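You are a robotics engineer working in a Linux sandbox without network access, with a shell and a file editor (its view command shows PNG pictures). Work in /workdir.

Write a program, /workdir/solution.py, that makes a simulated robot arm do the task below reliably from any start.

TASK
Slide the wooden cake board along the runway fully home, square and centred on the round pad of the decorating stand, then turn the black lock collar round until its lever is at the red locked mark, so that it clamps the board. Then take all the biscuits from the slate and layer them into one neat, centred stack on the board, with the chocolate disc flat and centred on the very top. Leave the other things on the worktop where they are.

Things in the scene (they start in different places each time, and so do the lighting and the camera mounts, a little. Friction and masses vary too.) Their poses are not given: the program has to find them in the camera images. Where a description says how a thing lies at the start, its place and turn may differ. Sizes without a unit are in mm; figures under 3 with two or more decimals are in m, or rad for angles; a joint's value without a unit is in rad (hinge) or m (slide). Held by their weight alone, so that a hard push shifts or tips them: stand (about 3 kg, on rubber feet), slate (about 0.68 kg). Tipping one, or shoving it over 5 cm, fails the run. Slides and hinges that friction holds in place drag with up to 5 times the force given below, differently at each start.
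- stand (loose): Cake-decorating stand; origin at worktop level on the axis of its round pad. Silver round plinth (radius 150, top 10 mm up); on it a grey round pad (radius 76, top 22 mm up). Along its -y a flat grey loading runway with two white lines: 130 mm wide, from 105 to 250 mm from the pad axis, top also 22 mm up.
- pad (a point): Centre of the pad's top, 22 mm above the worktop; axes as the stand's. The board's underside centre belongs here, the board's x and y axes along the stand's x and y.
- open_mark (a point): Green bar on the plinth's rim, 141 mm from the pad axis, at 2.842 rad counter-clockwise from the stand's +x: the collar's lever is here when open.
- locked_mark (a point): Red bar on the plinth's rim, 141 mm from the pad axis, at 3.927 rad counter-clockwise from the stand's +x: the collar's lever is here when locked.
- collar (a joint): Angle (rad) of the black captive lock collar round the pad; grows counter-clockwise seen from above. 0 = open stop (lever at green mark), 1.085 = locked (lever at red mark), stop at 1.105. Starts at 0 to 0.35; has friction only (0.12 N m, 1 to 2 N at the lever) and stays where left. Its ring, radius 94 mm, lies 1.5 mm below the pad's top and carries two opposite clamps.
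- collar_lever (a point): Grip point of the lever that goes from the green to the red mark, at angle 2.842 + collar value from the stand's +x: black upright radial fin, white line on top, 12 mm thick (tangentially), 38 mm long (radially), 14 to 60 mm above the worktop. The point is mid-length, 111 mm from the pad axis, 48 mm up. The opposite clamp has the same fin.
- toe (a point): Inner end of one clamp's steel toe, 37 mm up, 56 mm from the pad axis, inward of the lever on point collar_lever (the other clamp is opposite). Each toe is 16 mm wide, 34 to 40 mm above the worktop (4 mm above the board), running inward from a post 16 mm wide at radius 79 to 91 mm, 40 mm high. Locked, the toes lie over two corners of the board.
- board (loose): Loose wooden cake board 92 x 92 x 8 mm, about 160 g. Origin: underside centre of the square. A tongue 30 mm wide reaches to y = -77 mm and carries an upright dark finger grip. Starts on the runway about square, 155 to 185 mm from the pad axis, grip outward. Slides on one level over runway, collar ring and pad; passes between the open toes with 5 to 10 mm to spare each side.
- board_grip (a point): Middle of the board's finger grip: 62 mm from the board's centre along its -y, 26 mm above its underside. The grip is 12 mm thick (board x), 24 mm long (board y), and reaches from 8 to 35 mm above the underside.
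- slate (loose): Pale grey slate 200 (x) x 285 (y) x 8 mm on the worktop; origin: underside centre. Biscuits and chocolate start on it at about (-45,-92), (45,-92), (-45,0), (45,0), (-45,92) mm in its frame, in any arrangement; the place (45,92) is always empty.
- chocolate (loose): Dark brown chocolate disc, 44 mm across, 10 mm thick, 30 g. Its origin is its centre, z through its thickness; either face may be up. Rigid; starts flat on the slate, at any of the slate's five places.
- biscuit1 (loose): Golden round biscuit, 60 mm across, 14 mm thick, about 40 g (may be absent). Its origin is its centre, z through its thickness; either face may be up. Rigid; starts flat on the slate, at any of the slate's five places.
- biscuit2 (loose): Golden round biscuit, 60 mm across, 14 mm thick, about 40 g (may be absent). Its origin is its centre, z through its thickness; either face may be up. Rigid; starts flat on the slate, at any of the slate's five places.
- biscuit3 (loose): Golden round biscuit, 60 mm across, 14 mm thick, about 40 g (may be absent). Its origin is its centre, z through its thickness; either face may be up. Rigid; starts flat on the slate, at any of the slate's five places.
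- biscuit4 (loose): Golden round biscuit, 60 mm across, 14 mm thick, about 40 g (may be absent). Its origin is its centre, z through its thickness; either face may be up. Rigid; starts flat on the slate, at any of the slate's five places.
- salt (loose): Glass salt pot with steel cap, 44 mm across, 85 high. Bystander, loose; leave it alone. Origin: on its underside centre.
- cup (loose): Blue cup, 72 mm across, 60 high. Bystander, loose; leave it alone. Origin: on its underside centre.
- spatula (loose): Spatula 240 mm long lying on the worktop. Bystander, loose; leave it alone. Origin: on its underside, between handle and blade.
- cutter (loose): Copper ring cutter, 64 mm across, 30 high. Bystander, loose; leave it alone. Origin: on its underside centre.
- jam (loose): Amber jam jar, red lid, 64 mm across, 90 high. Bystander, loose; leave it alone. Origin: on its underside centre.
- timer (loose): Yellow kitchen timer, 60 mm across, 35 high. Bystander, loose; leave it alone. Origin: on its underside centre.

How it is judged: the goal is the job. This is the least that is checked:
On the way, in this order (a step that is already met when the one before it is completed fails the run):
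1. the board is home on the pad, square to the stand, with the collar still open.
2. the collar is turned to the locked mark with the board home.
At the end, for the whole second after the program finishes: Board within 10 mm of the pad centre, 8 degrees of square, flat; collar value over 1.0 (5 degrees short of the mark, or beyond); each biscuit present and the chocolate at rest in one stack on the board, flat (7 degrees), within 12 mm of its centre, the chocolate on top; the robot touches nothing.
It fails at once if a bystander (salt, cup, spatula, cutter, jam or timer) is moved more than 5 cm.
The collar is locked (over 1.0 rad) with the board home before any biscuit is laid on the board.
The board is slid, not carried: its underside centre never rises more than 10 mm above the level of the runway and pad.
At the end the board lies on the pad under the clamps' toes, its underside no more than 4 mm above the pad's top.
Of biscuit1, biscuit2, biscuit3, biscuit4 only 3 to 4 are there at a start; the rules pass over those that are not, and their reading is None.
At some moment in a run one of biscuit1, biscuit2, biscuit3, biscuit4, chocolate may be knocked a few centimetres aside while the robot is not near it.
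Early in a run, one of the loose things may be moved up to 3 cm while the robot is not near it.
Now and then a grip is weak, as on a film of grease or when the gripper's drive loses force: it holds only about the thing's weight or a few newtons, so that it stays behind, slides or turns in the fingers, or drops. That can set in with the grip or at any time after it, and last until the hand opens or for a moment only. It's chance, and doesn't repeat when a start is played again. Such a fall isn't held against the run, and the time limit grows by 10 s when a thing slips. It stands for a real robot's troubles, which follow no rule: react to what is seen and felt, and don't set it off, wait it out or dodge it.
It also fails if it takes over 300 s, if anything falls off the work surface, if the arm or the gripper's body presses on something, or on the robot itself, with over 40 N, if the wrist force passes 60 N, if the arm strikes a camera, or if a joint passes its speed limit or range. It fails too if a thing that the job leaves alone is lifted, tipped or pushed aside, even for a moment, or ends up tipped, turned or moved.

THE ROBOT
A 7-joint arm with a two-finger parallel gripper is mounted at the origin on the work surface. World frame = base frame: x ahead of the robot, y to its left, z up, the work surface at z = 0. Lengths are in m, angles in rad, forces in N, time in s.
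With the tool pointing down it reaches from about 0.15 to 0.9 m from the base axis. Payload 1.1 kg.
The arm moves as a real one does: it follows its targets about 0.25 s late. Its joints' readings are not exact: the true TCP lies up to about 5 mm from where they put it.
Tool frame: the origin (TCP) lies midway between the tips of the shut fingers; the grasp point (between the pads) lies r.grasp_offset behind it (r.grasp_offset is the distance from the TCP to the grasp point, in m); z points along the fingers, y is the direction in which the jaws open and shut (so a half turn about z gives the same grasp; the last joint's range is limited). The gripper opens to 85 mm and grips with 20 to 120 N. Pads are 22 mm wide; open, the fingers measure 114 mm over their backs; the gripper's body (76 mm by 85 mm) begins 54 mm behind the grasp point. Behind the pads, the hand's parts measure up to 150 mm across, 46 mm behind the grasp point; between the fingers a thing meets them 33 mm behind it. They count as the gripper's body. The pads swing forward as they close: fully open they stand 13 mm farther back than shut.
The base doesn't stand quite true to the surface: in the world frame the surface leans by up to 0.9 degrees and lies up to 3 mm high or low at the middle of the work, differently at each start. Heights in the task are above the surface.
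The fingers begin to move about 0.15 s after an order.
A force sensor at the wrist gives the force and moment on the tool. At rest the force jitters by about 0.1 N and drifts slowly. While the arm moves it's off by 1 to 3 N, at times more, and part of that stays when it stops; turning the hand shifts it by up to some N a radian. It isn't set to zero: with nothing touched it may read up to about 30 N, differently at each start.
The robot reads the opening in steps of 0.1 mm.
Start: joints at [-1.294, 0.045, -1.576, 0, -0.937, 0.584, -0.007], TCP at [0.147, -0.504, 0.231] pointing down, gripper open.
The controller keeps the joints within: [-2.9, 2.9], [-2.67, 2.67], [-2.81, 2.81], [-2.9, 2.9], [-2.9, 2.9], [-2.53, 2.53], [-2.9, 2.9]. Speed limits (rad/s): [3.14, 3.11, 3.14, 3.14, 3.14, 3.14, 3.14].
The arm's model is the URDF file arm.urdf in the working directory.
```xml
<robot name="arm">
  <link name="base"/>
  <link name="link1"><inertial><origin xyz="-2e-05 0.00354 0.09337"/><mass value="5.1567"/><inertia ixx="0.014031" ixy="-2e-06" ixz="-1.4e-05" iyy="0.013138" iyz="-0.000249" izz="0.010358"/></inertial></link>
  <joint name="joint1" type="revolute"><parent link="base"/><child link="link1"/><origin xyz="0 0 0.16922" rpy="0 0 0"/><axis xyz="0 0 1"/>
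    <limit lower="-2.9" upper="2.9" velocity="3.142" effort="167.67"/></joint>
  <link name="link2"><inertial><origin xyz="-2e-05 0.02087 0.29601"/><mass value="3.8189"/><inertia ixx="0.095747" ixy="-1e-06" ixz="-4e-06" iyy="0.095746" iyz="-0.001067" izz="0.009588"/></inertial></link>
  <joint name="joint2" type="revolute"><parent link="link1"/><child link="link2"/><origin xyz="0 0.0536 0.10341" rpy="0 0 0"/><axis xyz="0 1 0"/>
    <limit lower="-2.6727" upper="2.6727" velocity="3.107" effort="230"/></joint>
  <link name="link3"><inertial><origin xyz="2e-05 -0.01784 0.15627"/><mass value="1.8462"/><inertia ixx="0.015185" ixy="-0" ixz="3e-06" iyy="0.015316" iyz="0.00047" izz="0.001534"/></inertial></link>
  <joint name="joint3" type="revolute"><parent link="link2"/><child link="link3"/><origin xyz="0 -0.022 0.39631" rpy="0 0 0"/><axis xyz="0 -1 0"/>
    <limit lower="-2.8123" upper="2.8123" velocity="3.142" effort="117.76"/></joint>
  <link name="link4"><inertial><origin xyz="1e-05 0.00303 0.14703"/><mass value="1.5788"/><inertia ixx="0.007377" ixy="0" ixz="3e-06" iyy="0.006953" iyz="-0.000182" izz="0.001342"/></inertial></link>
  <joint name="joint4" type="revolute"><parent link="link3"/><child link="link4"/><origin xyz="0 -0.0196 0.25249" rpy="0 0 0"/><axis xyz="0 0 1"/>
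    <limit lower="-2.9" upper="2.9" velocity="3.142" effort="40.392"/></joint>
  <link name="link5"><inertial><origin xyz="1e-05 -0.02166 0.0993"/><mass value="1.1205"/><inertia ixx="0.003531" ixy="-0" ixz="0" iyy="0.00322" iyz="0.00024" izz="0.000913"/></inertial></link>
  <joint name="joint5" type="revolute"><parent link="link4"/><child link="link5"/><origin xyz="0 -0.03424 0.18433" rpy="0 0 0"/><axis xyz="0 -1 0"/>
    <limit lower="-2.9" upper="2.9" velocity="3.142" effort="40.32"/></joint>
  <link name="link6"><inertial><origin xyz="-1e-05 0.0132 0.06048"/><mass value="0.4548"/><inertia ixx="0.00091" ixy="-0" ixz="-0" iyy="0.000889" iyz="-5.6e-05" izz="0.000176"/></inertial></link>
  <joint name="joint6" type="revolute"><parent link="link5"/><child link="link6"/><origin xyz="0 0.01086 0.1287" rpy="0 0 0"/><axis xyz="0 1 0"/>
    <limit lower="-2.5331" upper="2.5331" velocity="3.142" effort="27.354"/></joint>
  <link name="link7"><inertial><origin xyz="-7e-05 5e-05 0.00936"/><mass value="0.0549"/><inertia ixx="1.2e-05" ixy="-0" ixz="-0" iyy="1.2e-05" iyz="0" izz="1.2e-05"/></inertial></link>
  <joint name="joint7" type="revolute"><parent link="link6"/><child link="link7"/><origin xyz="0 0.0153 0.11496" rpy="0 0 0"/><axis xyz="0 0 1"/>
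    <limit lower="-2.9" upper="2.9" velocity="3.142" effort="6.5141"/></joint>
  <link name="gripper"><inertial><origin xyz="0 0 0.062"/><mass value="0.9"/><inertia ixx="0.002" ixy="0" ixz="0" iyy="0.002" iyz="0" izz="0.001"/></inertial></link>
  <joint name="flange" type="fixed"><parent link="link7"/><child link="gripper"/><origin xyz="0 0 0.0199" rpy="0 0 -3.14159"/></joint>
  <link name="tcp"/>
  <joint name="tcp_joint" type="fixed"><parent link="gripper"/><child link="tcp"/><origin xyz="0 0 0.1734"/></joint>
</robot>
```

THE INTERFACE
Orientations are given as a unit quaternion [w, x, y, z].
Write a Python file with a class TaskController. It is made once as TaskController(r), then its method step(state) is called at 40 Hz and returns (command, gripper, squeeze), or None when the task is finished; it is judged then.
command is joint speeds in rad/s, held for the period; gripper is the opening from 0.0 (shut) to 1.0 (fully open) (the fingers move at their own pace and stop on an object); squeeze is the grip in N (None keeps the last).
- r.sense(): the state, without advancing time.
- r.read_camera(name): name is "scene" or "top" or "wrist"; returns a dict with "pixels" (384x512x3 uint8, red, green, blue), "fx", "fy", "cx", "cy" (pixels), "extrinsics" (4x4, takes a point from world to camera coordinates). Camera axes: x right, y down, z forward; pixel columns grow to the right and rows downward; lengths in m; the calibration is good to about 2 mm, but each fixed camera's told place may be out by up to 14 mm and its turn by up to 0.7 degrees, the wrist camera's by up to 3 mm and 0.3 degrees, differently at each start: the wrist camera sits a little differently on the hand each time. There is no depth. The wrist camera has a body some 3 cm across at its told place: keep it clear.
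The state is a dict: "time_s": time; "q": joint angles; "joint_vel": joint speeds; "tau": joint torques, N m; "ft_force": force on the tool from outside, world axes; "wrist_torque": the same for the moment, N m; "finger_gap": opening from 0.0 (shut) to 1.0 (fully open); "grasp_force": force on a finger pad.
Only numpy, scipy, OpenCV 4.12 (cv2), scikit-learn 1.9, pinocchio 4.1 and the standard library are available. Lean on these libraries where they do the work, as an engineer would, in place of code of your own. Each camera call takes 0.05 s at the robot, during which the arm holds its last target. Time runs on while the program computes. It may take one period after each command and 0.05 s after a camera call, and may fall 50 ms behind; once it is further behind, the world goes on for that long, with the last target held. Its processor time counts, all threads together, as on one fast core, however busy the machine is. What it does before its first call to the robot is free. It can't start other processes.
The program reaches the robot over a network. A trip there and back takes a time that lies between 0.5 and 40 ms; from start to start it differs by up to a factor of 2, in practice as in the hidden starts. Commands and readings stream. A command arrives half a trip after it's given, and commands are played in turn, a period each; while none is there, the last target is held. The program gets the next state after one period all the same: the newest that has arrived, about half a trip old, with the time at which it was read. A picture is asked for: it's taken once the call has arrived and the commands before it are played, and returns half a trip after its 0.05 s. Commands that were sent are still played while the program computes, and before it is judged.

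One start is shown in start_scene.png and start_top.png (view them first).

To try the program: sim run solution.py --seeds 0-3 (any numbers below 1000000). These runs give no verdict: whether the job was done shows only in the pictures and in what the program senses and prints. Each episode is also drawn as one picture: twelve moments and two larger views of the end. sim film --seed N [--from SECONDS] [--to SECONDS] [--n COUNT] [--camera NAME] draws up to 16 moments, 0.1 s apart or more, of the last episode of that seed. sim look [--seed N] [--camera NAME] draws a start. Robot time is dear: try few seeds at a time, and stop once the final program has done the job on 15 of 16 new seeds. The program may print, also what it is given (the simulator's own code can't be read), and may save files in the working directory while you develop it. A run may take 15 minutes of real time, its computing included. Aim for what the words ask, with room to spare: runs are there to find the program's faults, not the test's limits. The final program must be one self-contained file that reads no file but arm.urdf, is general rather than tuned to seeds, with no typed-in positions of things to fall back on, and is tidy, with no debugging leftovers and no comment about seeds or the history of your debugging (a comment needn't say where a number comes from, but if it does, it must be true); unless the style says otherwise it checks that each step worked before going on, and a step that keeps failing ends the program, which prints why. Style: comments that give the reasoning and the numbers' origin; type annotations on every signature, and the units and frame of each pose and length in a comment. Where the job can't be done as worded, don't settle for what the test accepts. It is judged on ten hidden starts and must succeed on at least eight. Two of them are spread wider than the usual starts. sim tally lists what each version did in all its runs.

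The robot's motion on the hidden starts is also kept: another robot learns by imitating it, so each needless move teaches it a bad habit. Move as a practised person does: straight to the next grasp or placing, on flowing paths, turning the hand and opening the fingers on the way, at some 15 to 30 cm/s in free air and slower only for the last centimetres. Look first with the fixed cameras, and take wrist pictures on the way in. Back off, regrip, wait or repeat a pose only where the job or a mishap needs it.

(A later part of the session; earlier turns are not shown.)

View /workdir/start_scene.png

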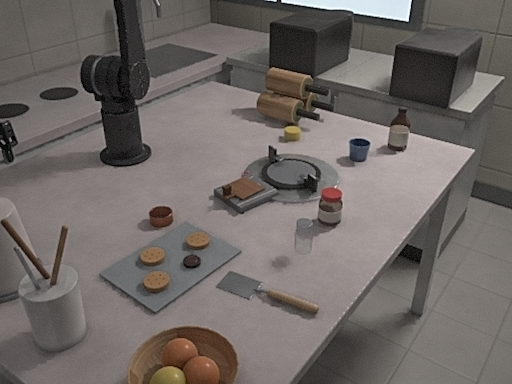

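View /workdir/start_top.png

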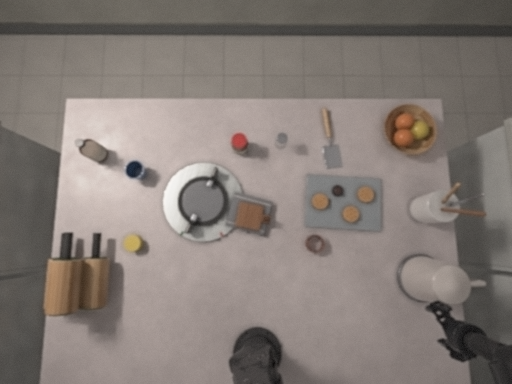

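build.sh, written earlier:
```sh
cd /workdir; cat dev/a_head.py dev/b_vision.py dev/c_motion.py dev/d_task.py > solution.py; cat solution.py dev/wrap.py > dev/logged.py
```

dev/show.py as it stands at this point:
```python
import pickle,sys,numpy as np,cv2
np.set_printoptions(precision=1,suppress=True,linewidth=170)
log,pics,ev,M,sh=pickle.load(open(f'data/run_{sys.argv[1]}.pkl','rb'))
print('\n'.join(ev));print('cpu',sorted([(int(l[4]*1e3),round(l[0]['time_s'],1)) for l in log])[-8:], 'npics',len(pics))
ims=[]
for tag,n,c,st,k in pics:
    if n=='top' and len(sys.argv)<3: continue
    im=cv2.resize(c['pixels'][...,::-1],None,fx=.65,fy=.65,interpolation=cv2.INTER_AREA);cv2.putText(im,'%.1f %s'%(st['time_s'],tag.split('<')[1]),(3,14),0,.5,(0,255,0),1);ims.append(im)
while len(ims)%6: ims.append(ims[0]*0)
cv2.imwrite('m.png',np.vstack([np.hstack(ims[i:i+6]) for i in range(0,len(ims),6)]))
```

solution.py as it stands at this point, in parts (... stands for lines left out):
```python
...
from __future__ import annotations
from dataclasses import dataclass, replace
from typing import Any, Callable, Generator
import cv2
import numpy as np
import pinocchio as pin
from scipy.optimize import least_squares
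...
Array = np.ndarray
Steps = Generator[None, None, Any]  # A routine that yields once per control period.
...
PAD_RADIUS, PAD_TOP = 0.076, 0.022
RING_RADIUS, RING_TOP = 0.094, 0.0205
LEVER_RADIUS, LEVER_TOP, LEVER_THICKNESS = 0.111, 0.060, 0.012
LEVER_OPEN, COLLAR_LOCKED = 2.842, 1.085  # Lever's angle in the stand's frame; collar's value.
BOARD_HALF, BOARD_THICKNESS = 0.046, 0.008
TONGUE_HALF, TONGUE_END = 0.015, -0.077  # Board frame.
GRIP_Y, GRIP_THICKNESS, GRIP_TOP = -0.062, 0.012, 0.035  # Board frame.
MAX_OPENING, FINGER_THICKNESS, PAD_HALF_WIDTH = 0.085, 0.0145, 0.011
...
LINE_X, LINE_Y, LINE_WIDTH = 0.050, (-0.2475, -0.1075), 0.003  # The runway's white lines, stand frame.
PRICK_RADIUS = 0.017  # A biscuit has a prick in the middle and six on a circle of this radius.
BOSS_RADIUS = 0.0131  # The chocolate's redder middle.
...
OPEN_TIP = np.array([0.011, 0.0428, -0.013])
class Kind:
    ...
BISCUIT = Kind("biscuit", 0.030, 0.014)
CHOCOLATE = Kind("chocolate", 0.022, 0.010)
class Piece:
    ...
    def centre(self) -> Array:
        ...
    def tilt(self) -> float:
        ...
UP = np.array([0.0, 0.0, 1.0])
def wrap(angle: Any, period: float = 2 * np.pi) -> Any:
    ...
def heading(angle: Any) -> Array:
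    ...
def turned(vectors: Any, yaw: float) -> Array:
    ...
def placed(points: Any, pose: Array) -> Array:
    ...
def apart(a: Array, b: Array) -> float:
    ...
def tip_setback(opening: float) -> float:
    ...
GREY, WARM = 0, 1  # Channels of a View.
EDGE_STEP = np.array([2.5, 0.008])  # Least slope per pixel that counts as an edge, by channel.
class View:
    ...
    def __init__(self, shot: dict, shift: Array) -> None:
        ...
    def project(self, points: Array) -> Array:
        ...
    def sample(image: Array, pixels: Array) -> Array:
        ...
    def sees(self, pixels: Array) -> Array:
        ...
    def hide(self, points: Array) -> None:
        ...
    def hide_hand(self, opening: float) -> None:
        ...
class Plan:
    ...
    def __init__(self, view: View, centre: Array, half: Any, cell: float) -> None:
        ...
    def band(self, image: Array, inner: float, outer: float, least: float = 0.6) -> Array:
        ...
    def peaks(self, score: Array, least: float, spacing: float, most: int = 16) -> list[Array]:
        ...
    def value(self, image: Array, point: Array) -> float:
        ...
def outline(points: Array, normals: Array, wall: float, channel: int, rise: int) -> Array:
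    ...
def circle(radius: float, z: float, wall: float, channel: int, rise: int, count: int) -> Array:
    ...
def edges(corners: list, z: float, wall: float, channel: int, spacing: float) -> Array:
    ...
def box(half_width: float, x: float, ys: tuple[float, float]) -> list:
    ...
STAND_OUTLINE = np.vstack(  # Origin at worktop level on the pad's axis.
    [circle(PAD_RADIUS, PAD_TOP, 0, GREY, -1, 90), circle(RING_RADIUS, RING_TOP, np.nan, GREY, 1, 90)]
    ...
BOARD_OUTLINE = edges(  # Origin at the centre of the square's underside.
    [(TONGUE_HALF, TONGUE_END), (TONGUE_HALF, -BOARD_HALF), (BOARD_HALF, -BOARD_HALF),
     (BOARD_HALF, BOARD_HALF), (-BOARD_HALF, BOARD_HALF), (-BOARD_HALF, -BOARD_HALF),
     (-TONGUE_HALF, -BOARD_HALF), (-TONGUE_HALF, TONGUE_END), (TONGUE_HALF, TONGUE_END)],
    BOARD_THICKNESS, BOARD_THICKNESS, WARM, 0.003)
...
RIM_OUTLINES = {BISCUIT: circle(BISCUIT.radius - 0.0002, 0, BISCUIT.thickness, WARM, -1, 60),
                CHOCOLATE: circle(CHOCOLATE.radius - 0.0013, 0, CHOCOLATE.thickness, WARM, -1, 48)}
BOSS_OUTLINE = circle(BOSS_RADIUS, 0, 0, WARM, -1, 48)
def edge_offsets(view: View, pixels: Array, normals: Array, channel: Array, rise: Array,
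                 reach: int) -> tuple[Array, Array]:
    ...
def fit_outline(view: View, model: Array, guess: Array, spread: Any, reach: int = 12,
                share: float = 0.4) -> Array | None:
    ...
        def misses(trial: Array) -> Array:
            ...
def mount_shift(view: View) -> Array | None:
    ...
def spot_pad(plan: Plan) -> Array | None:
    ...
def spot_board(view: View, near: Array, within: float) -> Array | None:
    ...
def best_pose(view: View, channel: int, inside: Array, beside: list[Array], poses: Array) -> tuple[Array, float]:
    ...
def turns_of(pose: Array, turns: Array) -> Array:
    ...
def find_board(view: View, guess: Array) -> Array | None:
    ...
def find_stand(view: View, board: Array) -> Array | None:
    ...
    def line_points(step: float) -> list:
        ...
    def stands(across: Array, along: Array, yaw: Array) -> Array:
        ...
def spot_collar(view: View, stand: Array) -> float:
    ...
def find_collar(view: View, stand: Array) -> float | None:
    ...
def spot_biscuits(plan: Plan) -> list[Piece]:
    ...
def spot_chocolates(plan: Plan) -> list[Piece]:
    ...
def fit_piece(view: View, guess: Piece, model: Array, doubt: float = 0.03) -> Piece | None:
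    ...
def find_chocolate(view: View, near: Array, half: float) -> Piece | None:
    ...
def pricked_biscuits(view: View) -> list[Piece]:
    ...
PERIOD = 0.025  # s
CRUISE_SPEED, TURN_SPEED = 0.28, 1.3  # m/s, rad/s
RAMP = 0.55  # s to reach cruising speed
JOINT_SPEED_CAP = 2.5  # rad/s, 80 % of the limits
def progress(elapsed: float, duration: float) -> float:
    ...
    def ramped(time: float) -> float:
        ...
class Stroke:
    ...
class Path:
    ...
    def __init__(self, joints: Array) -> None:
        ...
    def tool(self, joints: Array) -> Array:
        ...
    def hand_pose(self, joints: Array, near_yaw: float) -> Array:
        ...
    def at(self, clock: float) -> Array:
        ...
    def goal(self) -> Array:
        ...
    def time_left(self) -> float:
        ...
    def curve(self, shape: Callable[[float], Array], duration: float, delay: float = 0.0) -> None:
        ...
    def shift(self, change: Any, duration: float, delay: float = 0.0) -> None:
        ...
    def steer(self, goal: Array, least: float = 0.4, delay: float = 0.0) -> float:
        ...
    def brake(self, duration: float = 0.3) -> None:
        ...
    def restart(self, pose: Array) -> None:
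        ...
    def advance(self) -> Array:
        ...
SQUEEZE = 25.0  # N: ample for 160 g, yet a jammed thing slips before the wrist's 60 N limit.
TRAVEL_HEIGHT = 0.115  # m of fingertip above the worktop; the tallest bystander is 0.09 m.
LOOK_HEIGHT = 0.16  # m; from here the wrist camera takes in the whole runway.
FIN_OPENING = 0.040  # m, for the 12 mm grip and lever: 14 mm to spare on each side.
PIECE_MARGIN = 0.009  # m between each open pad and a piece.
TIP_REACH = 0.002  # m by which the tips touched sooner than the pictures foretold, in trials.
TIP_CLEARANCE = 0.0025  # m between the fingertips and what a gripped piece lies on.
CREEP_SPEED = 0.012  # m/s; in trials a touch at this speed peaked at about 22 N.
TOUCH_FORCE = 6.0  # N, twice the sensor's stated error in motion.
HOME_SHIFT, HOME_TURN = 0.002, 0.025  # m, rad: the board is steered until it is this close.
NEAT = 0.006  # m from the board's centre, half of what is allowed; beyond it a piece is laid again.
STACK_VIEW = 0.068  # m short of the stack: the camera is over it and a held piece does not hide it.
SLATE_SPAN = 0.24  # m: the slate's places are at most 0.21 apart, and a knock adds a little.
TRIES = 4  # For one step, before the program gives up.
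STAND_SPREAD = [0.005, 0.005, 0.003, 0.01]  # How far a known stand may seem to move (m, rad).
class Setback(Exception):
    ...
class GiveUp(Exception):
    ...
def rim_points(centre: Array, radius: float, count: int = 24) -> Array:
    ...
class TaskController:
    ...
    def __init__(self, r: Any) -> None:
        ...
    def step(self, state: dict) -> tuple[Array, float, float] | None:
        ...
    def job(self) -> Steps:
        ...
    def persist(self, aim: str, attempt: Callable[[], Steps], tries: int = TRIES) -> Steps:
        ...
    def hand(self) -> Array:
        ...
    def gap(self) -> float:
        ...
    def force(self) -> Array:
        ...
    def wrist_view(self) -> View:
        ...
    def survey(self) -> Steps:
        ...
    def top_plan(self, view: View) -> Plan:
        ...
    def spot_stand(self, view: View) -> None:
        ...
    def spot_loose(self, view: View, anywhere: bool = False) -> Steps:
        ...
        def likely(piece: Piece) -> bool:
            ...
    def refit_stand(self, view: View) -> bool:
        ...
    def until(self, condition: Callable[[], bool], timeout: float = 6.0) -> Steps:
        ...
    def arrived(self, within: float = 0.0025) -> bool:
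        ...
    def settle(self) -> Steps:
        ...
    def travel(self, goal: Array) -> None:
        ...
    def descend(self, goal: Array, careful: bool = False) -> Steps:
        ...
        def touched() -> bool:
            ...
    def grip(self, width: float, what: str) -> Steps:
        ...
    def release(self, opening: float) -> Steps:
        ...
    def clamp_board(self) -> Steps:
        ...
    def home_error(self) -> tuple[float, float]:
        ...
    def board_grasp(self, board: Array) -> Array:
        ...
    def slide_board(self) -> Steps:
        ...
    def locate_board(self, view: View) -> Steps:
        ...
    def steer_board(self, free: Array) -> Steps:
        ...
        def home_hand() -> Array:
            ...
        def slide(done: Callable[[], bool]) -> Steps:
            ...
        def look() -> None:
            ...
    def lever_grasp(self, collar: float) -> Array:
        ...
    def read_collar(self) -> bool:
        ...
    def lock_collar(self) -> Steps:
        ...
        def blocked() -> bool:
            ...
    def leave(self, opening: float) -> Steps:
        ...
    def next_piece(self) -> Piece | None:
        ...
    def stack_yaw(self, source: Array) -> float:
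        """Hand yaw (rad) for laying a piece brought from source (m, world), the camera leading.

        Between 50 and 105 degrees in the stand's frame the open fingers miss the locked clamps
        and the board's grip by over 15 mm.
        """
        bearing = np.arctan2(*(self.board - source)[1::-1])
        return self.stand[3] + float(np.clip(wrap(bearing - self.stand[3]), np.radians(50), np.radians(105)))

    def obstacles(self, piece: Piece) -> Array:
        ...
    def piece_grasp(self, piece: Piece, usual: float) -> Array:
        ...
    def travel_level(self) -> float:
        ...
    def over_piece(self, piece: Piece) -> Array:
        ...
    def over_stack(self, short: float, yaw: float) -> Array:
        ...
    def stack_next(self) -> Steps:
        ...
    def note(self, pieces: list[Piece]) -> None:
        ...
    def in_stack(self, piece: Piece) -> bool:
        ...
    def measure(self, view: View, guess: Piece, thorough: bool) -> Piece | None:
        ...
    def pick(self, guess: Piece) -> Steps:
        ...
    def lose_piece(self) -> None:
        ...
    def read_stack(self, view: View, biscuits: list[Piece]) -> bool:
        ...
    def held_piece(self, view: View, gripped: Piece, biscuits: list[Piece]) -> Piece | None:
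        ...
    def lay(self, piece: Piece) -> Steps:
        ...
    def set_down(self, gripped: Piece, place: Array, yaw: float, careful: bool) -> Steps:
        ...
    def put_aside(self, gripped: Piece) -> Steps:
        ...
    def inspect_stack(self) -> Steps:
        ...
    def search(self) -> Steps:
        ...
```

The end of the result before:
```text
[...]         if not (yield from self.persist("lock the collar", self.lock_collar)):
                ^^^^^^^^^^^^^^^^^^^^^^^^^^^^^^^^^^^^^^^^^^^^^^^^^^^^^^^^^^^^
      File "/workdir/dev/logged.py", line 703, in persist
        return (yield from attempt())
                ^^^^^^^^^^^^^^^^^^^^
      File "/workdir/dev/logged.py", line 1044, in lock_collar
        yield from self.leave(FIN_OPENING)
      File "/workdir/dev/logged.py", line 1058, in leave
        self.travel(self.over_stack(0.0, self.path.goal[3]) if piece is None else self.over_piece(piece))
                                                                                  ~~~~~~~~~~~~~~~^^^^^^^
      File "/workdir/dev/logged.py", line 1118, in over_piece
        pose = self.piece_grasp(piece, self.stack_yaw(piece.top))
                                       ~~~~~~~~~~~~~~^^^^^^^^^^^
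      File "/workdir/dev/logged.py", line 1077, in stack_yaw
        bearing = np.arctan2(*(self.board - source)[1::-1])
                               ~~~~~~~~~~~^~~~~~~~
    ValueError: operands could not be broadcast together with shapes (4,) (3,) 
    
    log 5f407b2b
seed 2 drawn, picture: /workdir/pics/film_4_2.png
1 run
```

```bash
cd /workdir; sed -i 's/np.arctan2(\*(self.board - source)\[1::-1\])/np.arctan2(*(self.board[:3] - source)[1::-1])/' dev/d_task.py; python3 dev/show.py 5f407b2b; cat > dev/tr.py <<'E'
import pickle,sys,numpy as np
np.set_printoptions(precision=1,suppress=True,linewidth=170)
log,pics,ev,M,sh=pickle.load(open(f'data/run_{sys.argv[1]}.pkl','rb'))
a,b,n=float(sys.argv[2]),float(sys.argv[3]),int(sys.argv[4])
f0=log[0][0]['ft_force']
for k in range(1,len(log),n):
    st,ref,h,op,_=log[k]
    if a<=st['time_s']<=b:
        dt=st['time_s']-log[k-1][0]['time_s']
        print('%.2f'%st['time_s'],h[:3]*1e3,'%.1f'%np.degrees(h[3]),'v %3.0f'%(np.linalg.norm(h[:3]-log[k-1][2][:3])/max(dt,1e-3)*1e3),'ref-h',(ref-h)[:3]*1e3,'F',st['ft_force']-f0,'gap %.1f/%.0f g %.0f'%(st['finger_gap']*85,op*1e3,st['grasp_force']))
E
python3 dev/tr.py 5f407b2b 2.5 14 5; wc solution.py
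```

View /workdir/m.png

```text
0.16 loose [('b', [442.0, -272.0]), ('b', [522.0, -228.0]), ('b', [442.0, -180.0]), ('b', [538.0, -140.0]), ('c', [466.0, -96.0])]
2.91 refit True stand [508.2, 274.3, -0.3, -13.4] board [469.4, 105.2, 17.7, -20.1]
4.43 descend False True [448.1, 47.0, 31.7, -110.1] err [1.5, 0.1, 1.9, -0.0] dF [ 0.4 -1.1  0.6]
4.81 grip board's grip 11.5 27.2 err [0.8, 0.1, 0.8, -0.0] dF [ 0.6 -0.1  4.1]
5.78 refit False stand [506.9, 275.7, 0.0, -13.4] board [478.7, 160.3, 22.0, -14.3]
6.52 refit False stand [505.7, 276.5, 0.9, -13.3] board [495.7, 238.4, 22.9, -13.4]
7.57 refit True stand [505.2, 276.1, 1.1, -13.3] board [502.6, 272.9, 23.0, -12.5]
8.22 refit True stand [505.1, 276.2, 1.1, -13.3] board [504.4, 275.1, 23.1, -13.4]
10.32 refit True stand [506.3, 276.1, 1.4, -13.1] board [507.0, 274.7, 24.6, -13.7]
10.32 collar True 0.281 0.316
11.63 descend False True [397.7, 299.5, 39.4, -12.1] err [0.6, 1.1, 2.1, 0.1] dF [-0.6  0.9  0.5]
12.01 grip lever 11.4 30.3 err [0.6, 0.4, 0.9, -0.0] dF [ 0.1 -0.9  5.9]
12.51 loose [('b', [516.2, -237.7]), ('b', [436.2, -281.7]), ('b', [440.2, -189.7]), ('b', [532.2, -149.7]), ('c', [460.2, -105.7])]
cpu [(11, 8.2), (12, 0.2), (12, 5.8), (12, 6.5), (12, 7.6), (15, 10.3), (22, 2.9), (70, 0.0)] npics 9
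2.51 [399.9 -58.4 173.9] -96.7 v 278 ref-h [39.2 64.1 -8.6] F [ 0.2 -0.3  0.5] gap 85.0/85 g 0
2.63 [417.2 -28.5 170.2] -98.3 v 275 ref-h [35.4 57.9 -7.9] F [-0.3 -0.8  0.2] gap 85.0/85 g 0
2.76 [434.1  -0.4 166.7] -99.7 v 251 ref-h [26.2 43.4 -6.1] F [ 0.3  1.3 -1.3] gap 85.0/85 g 0
2.93 [450.6  29.  162.7] -101.1 v 146 ref-h [12.1 18.2 -2.7] F [ 0.   1.1 -0.2] gap 85.0/40 g 0
3.06 [456.5  39.7 161.4] -101.7 v  74 ref-h [ 2.9  7.6 -2.5] F [-0.3 -0.1  0.1] gap 85.0/40 g 0
3.18 [459.4  44.3 160.8] -102.6 v  24 ref-h [-7.3  2.8 -9.9] F [ 0.6 -0.2  0.2] gap 69.5/40 g 0
3.31 [460.1  46.1 159.9] -104.8 v  29 ref-h [-11.8   0.9 -27.4] F [ 0.8 -0.6  0.8] gap 51.3/40 g 0
3.43 [457.   46.8 151.9] -107.4 v  93 ref-h [ -8.8   0.2 -46.7] F [-0.4  0.4  0.8] gap 40.0/40 g 0
3.56 [454.7  47.  134.9] -109.0 v 167 ref-h [ -6.6   0.  -59.4] F [0.4 0.4 0.4] gap 40.0/40 g 0
3.68 [453.9  47.  110.2] -109.7 v 214 ref-h [ -5.7  -0.  -59.1] F [-0.4 -1.3  0.9] gap 40.0/40 g 0
3.81 [453.2  47.   83.2] -110.0 v 209 ref-h [ -5.1   0.  -46.6] F [-0.4  0.9  0.4] gap 40.0/40 g 0
3.93 [452.5  46.9  60.4] -110.1 v 160 ref-h [ -4.4   0.1 -28.4] F [ 0.5  0.2 -0.1] gap 40.0/40 g 0
4.06 [451.8  46.9  45.5] -110.1 v  93 ref-h [ -3.7   0.1 -13.8] F [ 0.8 -0.2 -1.1] gap 40.0/40 g 0
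4.18 [450.6  47.   37.9] -110.1 v  42 ref-h [-2.4  0.  -6.2] F [-0.8  0.  -0. ] gap 40.0/40 g 0
4.31 [450.   47.1  34.9] -110.1 v  16 ref-h [-1.8 -0.1 -3.2] F [ 0.1 -0.1  0. ] gap 40.0/40 g 0
4.43 [449.6  47.1  33.7] -110.1 v   9 ref-h [-1.5 -0.1 -1.9] F [ 0.1 -0.1  0.1] gap 40.0/0 g 0
4.56 [449.3  47.1  33. ] -110.1 v   5 ref-h [-1.2 -0.1 -1.3] F [ 0.1 -0.   0.1] gap 40.0/0 g 0
4.68 [449.1  47.1  32.6] -110.1 v   4 ref-h [-0.9 -0.1 -0.9] F [ 0.  -0.2  0.2] gap 26.8/0 g 0
4.81 [449.   47.1  32.5] -110.1 v   4 ref-h [-0.8 -0.1 -0.8] F [ 0.7 -0.2  4.2] gap 11.5/0 g 27
4.93 [449.   47.1  32.5] -110.1 v   0 ref-h [-0.5  0.9 -0.7] F [-0.3 -0.5  5.6] gap 11.5/0 g 27
5.06 [449.   47.2  32.5] -110.1 v   4 ref-h [ 1.2  5.5 -0.7] F [-0.1 -1.9  5.5] gap 11.5/0 g 27
5.18 [448.9  48.4  32.4] -109.9 v  14 ref-h [ 4.7 13.8 -0.4] F [-0.2 -4.8 17.7] gap 11.5/0 g 29
5.31 [449.7  52.8  32.5] -109.2 v  51 ref-h [ 8.6 22.6 -0.1] F [-0.9 -4.2 15.3] gap 11.5/0 g 29
5.43 [452.4  61.6  32.6] -108.1 v  88 ref-h [10.6 28.1  0.1] F [-1.4 -4.  15.8] gap 11.5/0 g 29
5.56 [456.6  73.6  32.8] -106.6 v 108 ref-h [10.8 30.5  0.2] F [-1.9 -3.4 14.9] gap 11.5/0 g 29
5.68 [461.  87.  33.] -105.2 v 116 ref-h [10.2 31.6  0.3] F [-0.2 -3.9 13.6] gap 11.5/0 g 28
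5.87 [467.1 107.7  33.2] -103.9 v 118 ref-h [ 7.6 25.5  0.3] F [-1.  -4.4 12.9] gap 11.5/0 g 28
5.99 [470.1 119.7  33.4] -103.6 v  90 ref-h [ 7.6 28.6  0.4] F [-0.7 -3.4 12.4] gap 11.5/0 g 28
6.12 [472.9 131.7  33.5] -103.5 v 105 ref-h [ 7.6 32.   0.5] F [-0.8 -3.5 11.8] gap 11.5/0 g 28
6.24 [475.8 145.6  33.7] -103.4 v 117 ref-h [ 8.1 32.8  0.6] F [-0.9 -3.6 11.5] gap 11.5/0 g 28
6.37 [478.8 160.2  33.9] -103.4 v 120 ref-h [ 8.5 32.6  0.6] F [-0.7 -2.2 11.3] gap 11.5/0 g 28
6.49 [482.  174.8  34.1] -103.4 v 119 ref-h [ 8.2 30.2  0.6] F [-0.3 -3.  11.5] gap 11.5/0 g 28
6.67 [486.3 193.3  34.3] -103.3 v  90 ref-h [ 5.5 19.5  0.5] F [-0.9 -3.2 10.8] gap 11.5/0 g 28
6.79 [488.2 202.3  34.4] -103.3 v  67 ref-h [ 3.6 13.7  0.6] F [-0.  -2.4 10.6] gap 11.5/0 g 28
6.92 [489.5 208.9  34.5] -103.3 v  44 ref-h [2.1 7.5 0.7] F [-0.4 -2.8 10.5] gap 11.5/0 g 28
7.04 [489.8 212.6  34.6] -103.3 v  20 ref-h [1.8 3.9 0.9] F [-0.1 -2.4  8.9] gap 11.5/0 g 28
7.17 [489.9 214.1  34.6] -103.3 v   6 ref-h [1.7 2.4 0.9] F [ 0.1 -2.3  7.8] gap 11.5/0 g 28
7.29 [489.8 214.6  34.6] -103.3 v   3 ref-h [1.8 1.9 1.1] F [-0.  -2.2  6.9] gap 11.5/0 g 27
7.42 [489.8 214.8  34.6] -103.3 v   2 ref-h [1.8 1.7 1.1] F [ 0.2 -1.9  6. ] gap 11.5/0 g 27
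7.54 [489.7 214.8  34.6] -103.3 v   2 ref-h [1.8 1.7 1.2] F [ 0.2 -1.8  5.5] gap 11.5/0 g 27
7.72 [489.8 214.8  34.6] -103.3 v   1 ref-h [1.8 1.7 1.2] F [ 0.3 -1.7  5.3] gap 11.5/0 g 27
7.85 [489.7 214.9  34.6] -103.3 v   1 ref-h [1.8 2.2 1.3] F [ 0.2 -1.6  5. ] gap 11.5/0 g 27
7.97 [489.7 215.1  34.7] -103.4 v   5 ref-h [1.9 2.6 1.2] F [-0.3 -1.   1.7] gap 11.5/0 g 27
8.10 [490.1 216.   35. ] -103.5 v  12 ref-h [1.4 2.2 0.9] F [-0.2 -0.4  0.1] gap 11.5/0 g 27
8.22 [490.9 216.9  35.4] -103.7 v   9 ref-h [0.7 1.3 0.4] F [-0.2 -0.2 -1.9] gap 11.5/40 g 26
8.40 [491.7 217.6  35.8] -103.9 v   4 ref-h [-0.1  0.6 -0.1] F [ 0.1 -0.1 -2. ] gap 11.5/40 g 26
8.53 [492.3 218.1  36.3] -104.0 v   7 ref-h [-0.7  0.1  0.2] F [ 0.2 -0.2  0. ] gap 24.7/40 g 0
8.65 [492.3 218.3  36.4] -104.0 v   4 ref-h [-0.7 -0.1 11.1] F [ 0.1 -0.3 -0. ] gap 39.8/40 g 0
8.78 [491.  217.8  37.4] -104.0 v  30 ref-h [ 0.6  0.4 36. ] F [-0.1 -0.4 -0.9] gap 40.0/40 g 0
8.90 [490.4 217.6  49.5] -104.0 v 148 ref-h [ 0.9  0.9 51.3] F [-0.1  0.1 -0.4] gap 40.0/40 g 0
9.03 [491.8 218.3  72.8] -104.0 v 199 ref-h [-2.8  2.3 41.8] F [-0.5 -0.7 -0.2] gap 40.0/40 g 0
9.15 [492.1 219.5  95.3] -103.2 v 158 ref-h [-8.8  6.2 20.8] F [ 0.8 -1.   0.2] gap 40.0/40 g 0
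9.28 [489.5 222.  108.6] -100.5 v  84 ref-h [-14.7  11.5   7.5] F [ 0.3 -0.6 -0.2] gap 40.0/40 g 0
9.40 [486.2 227.9 115.4] -95.3 v  80 ref-h [-21.1  14.4   0.7] F [0.2 0.1 0.7] gap 40.0/40 g 0
9.53 [480.4 236.  118.7] -88.0 v  95 ref-h [-25.   15.2  -2.6] F [ 0.1 -0.7 -0.7] gap 40.0/40 g 0
9.65 [469.9 243.6 119.2] -79.5 v 105 ref-h [-24.3  16.4  -3. ] F [ 0.9 -1.2  0.3] gap 40.0/40 g 0
9.78 [460.3 252.4 119.3] -70.4 v 104 ref-h [-24.5  16.5  -3.2] F [-0.  -1.  -0.2] gap 40.0/40 g 0
9.90 [450.6 261.3 119.4] -61.2 v 105 ref-h [-24.6  16.5  -3.3] F [ 0.1 -0.5  0.2] gap 40.0/40 g 0
10.03 [440.8 270.3 119.5] -52.0 v 106 ref-h [-24.5  16.4  -3.4] F [-0.3  0.9  0.8] gap 40.0/40 g 0
10.15 [431.  279.2 119.4] -42.7 v 105 ref-h [-23.7  15.6  -3.3] F [-0.1  0.  -0.3] gap 40.0/40 g 0
10.28 [421.4 288.  119.5] -33.6 v 102 ref-h [-20.3  12.5  -3.3] F [ 0.1 -0.7  0. ] gap 40.0/40 g 0
10.46 [409.7 298.5 119.5] -22.9 v  67 ref-h [-11.6   4.3  -3.4] F [-0.2  0.2  0.3] gap 40.0/40 g 0
10.58 [405.3 302.4 119.5] -18.6 v  37 ref-h [-7.6 -1.4 -6.9] F [ 0.2  0.1 -0. ] gap 40.0/40 g 0
10.71 [402.9 304.  118.7] -15.7 v  19 ref-h [ -5.2  -4.5 -18.5] F [0.4 0.7 0.2] gap 40.0/40 g 0
10.83 [402.2 303.7 115.1] -13.7 v  47 ref-h [ -4.4  -4.3 -35.4] F [-0.2 -0.5  1. ] gap 40.0/40 g 0
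10.96 [400.7 302.7 102.3] -12.7 v 137 ref-h [ -3.   -3.2 -43.8] F [ 0.2 -0.1  1.2] gap 40.0/40 g 0
11.08 [399.5 301.8  82.7] -12.3 v 159 ref-h [ -1.8  -2.3 -38.4] F [-0.4 -0.1  0.5] gap 40.0/40 g 0
11.21 [399.  301.4  64.2] -12.2 v 136 ref-h [ -1.3  -1.9 -24.6] F [ 0.3 -0.1  0.3] gap 40.0/40 g 0
11.33 [398.4 301.   50.7] -12.1 v  86 ref-h [ -0.6  -1.5 -11.3] F [-0.7 -0.2 -0.8] gap 40.0/40 g 0
11.46 [398.  300.7  44.2] -12.1 v  34 ref-h [-0.3 -1.2 -4.7] F [ 0.   0.1 -0.1] gap 40.0/40 g 0
11.58 [398.3 300.6  42. ] -12.1 v  10 ref-h [-0.5 -1.1 -2.5] F [ 0.1  0.  -0.3] gap 40.0/40 g 0
11.71 [398.5 300.4  41.1] -12.1 v   6 ref-h [-0.7 -0.9 -1.7] F [0.  0.1 0.1] gap 40.0/0 g 0
11.83 [398.5 300.1  40.6] -12.1 v   4 ref-h [-0.7 -0.6 -1.2] F [ 0.1 -0.1  0.1] gap 34.2/0 g 0
11.96 [398.4 300.   40.3] -12.1 v   2 ref-h [-0.7 -0.5 -0.9] F [0.  0.1 0.2] gap 15.6/0 g 0
12.08 [398.3 299.8  40.3] -12.2 v   2 ref-h [-0.6 -0.6 -0.9] F [-0.4 -1.   6.2] gap 11.4/0 g 30
12.21 [398.3 299.8  40.3] -12.2 v   1 ref-h [-1.2 -3.1 -0.9] F [-0.8 -0.6  6.2] gap 11.4/0 g 30
12.33 [398.2 299.2  40.2] -11.7 v  11 ref-h [-2.1 -9.1 -0.8] F [-1.6 -1.  12.8] gap 11.4/0 g 32
12.51 [397.3 294.6  40.1] -9.2 v  35 ref-h [0.7 3.8 0. ] F [-3.3 -1.9 20.8] gap 11.4/40 g 33
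 1349  9276 72323 solution.py
```

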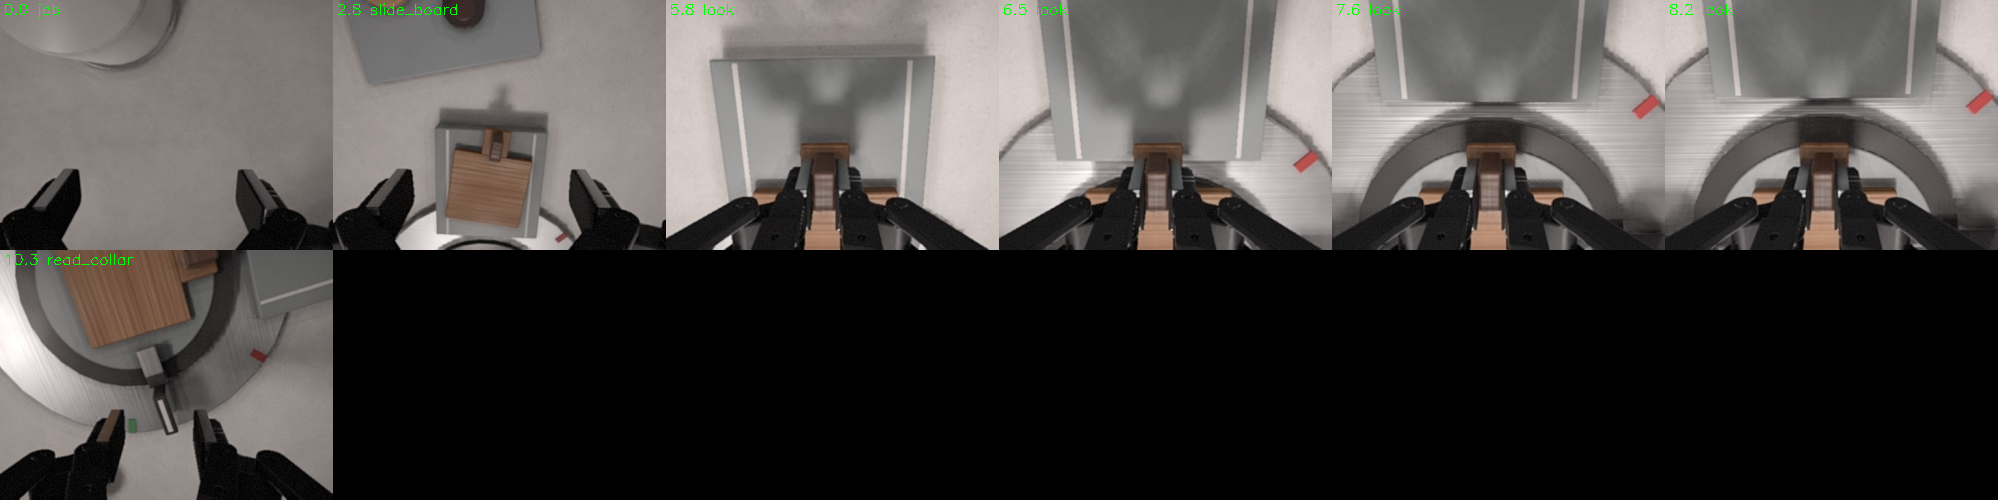

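```bash
cd /workdir; wc -l dev/[abcd]_*.py; cat > dev/t7.py <<'E'
import pickle,sys;sys.path.insert(0,'.')
from solution import *
out=[]
for key,idx in [a.split(':') for a in sys.argv[1:]]:
  log,pics,ev,M,sh=pickle.load(open(f'data/run_{key}.pkl','rb'))
  for i in idx.split(','):
    tag,n,c,st,k=pics[int(i)]
    v=View(c,sh);v.tool=np.linalg.inv(c['extrinsics'])@M;v.hide_hand(st['finger_gap']*.085)
    im=cv2.resize((255*(c['pixels'][...,::-1]/255.)**.7).astype(np.uint8),None,fx=1.9,fy=1.9,interpolation=cv2.INTER_CUBIC)
    cs,_=cv2.findContours(cv2.resize(1-v.free.astype(np.uint8),None,fx=1.9,fy=1.9),cv2.RETR_LIST,cv2.CHAIN_APPROX_NONE);cv2.drawContours(im,cs,-1,(0,255,0),1);out.append(im)
if len(out)%2:out.append(out[0]*0)
cv2.imwrite('m.png',np.vstack([np.hstack(out[i:i+2]) for i in range(0,len(out),2)]))
E
sh dev/build.sh; python3 dev/t7.py 5f407b2b:2,3,5,7
```

View /workdir/m.png

```text
  111 dev/a_head.py
  391 dev/b_vision.py
  119 dev/c_motion.py
  728 dev/d_task.py
 1349 total
```

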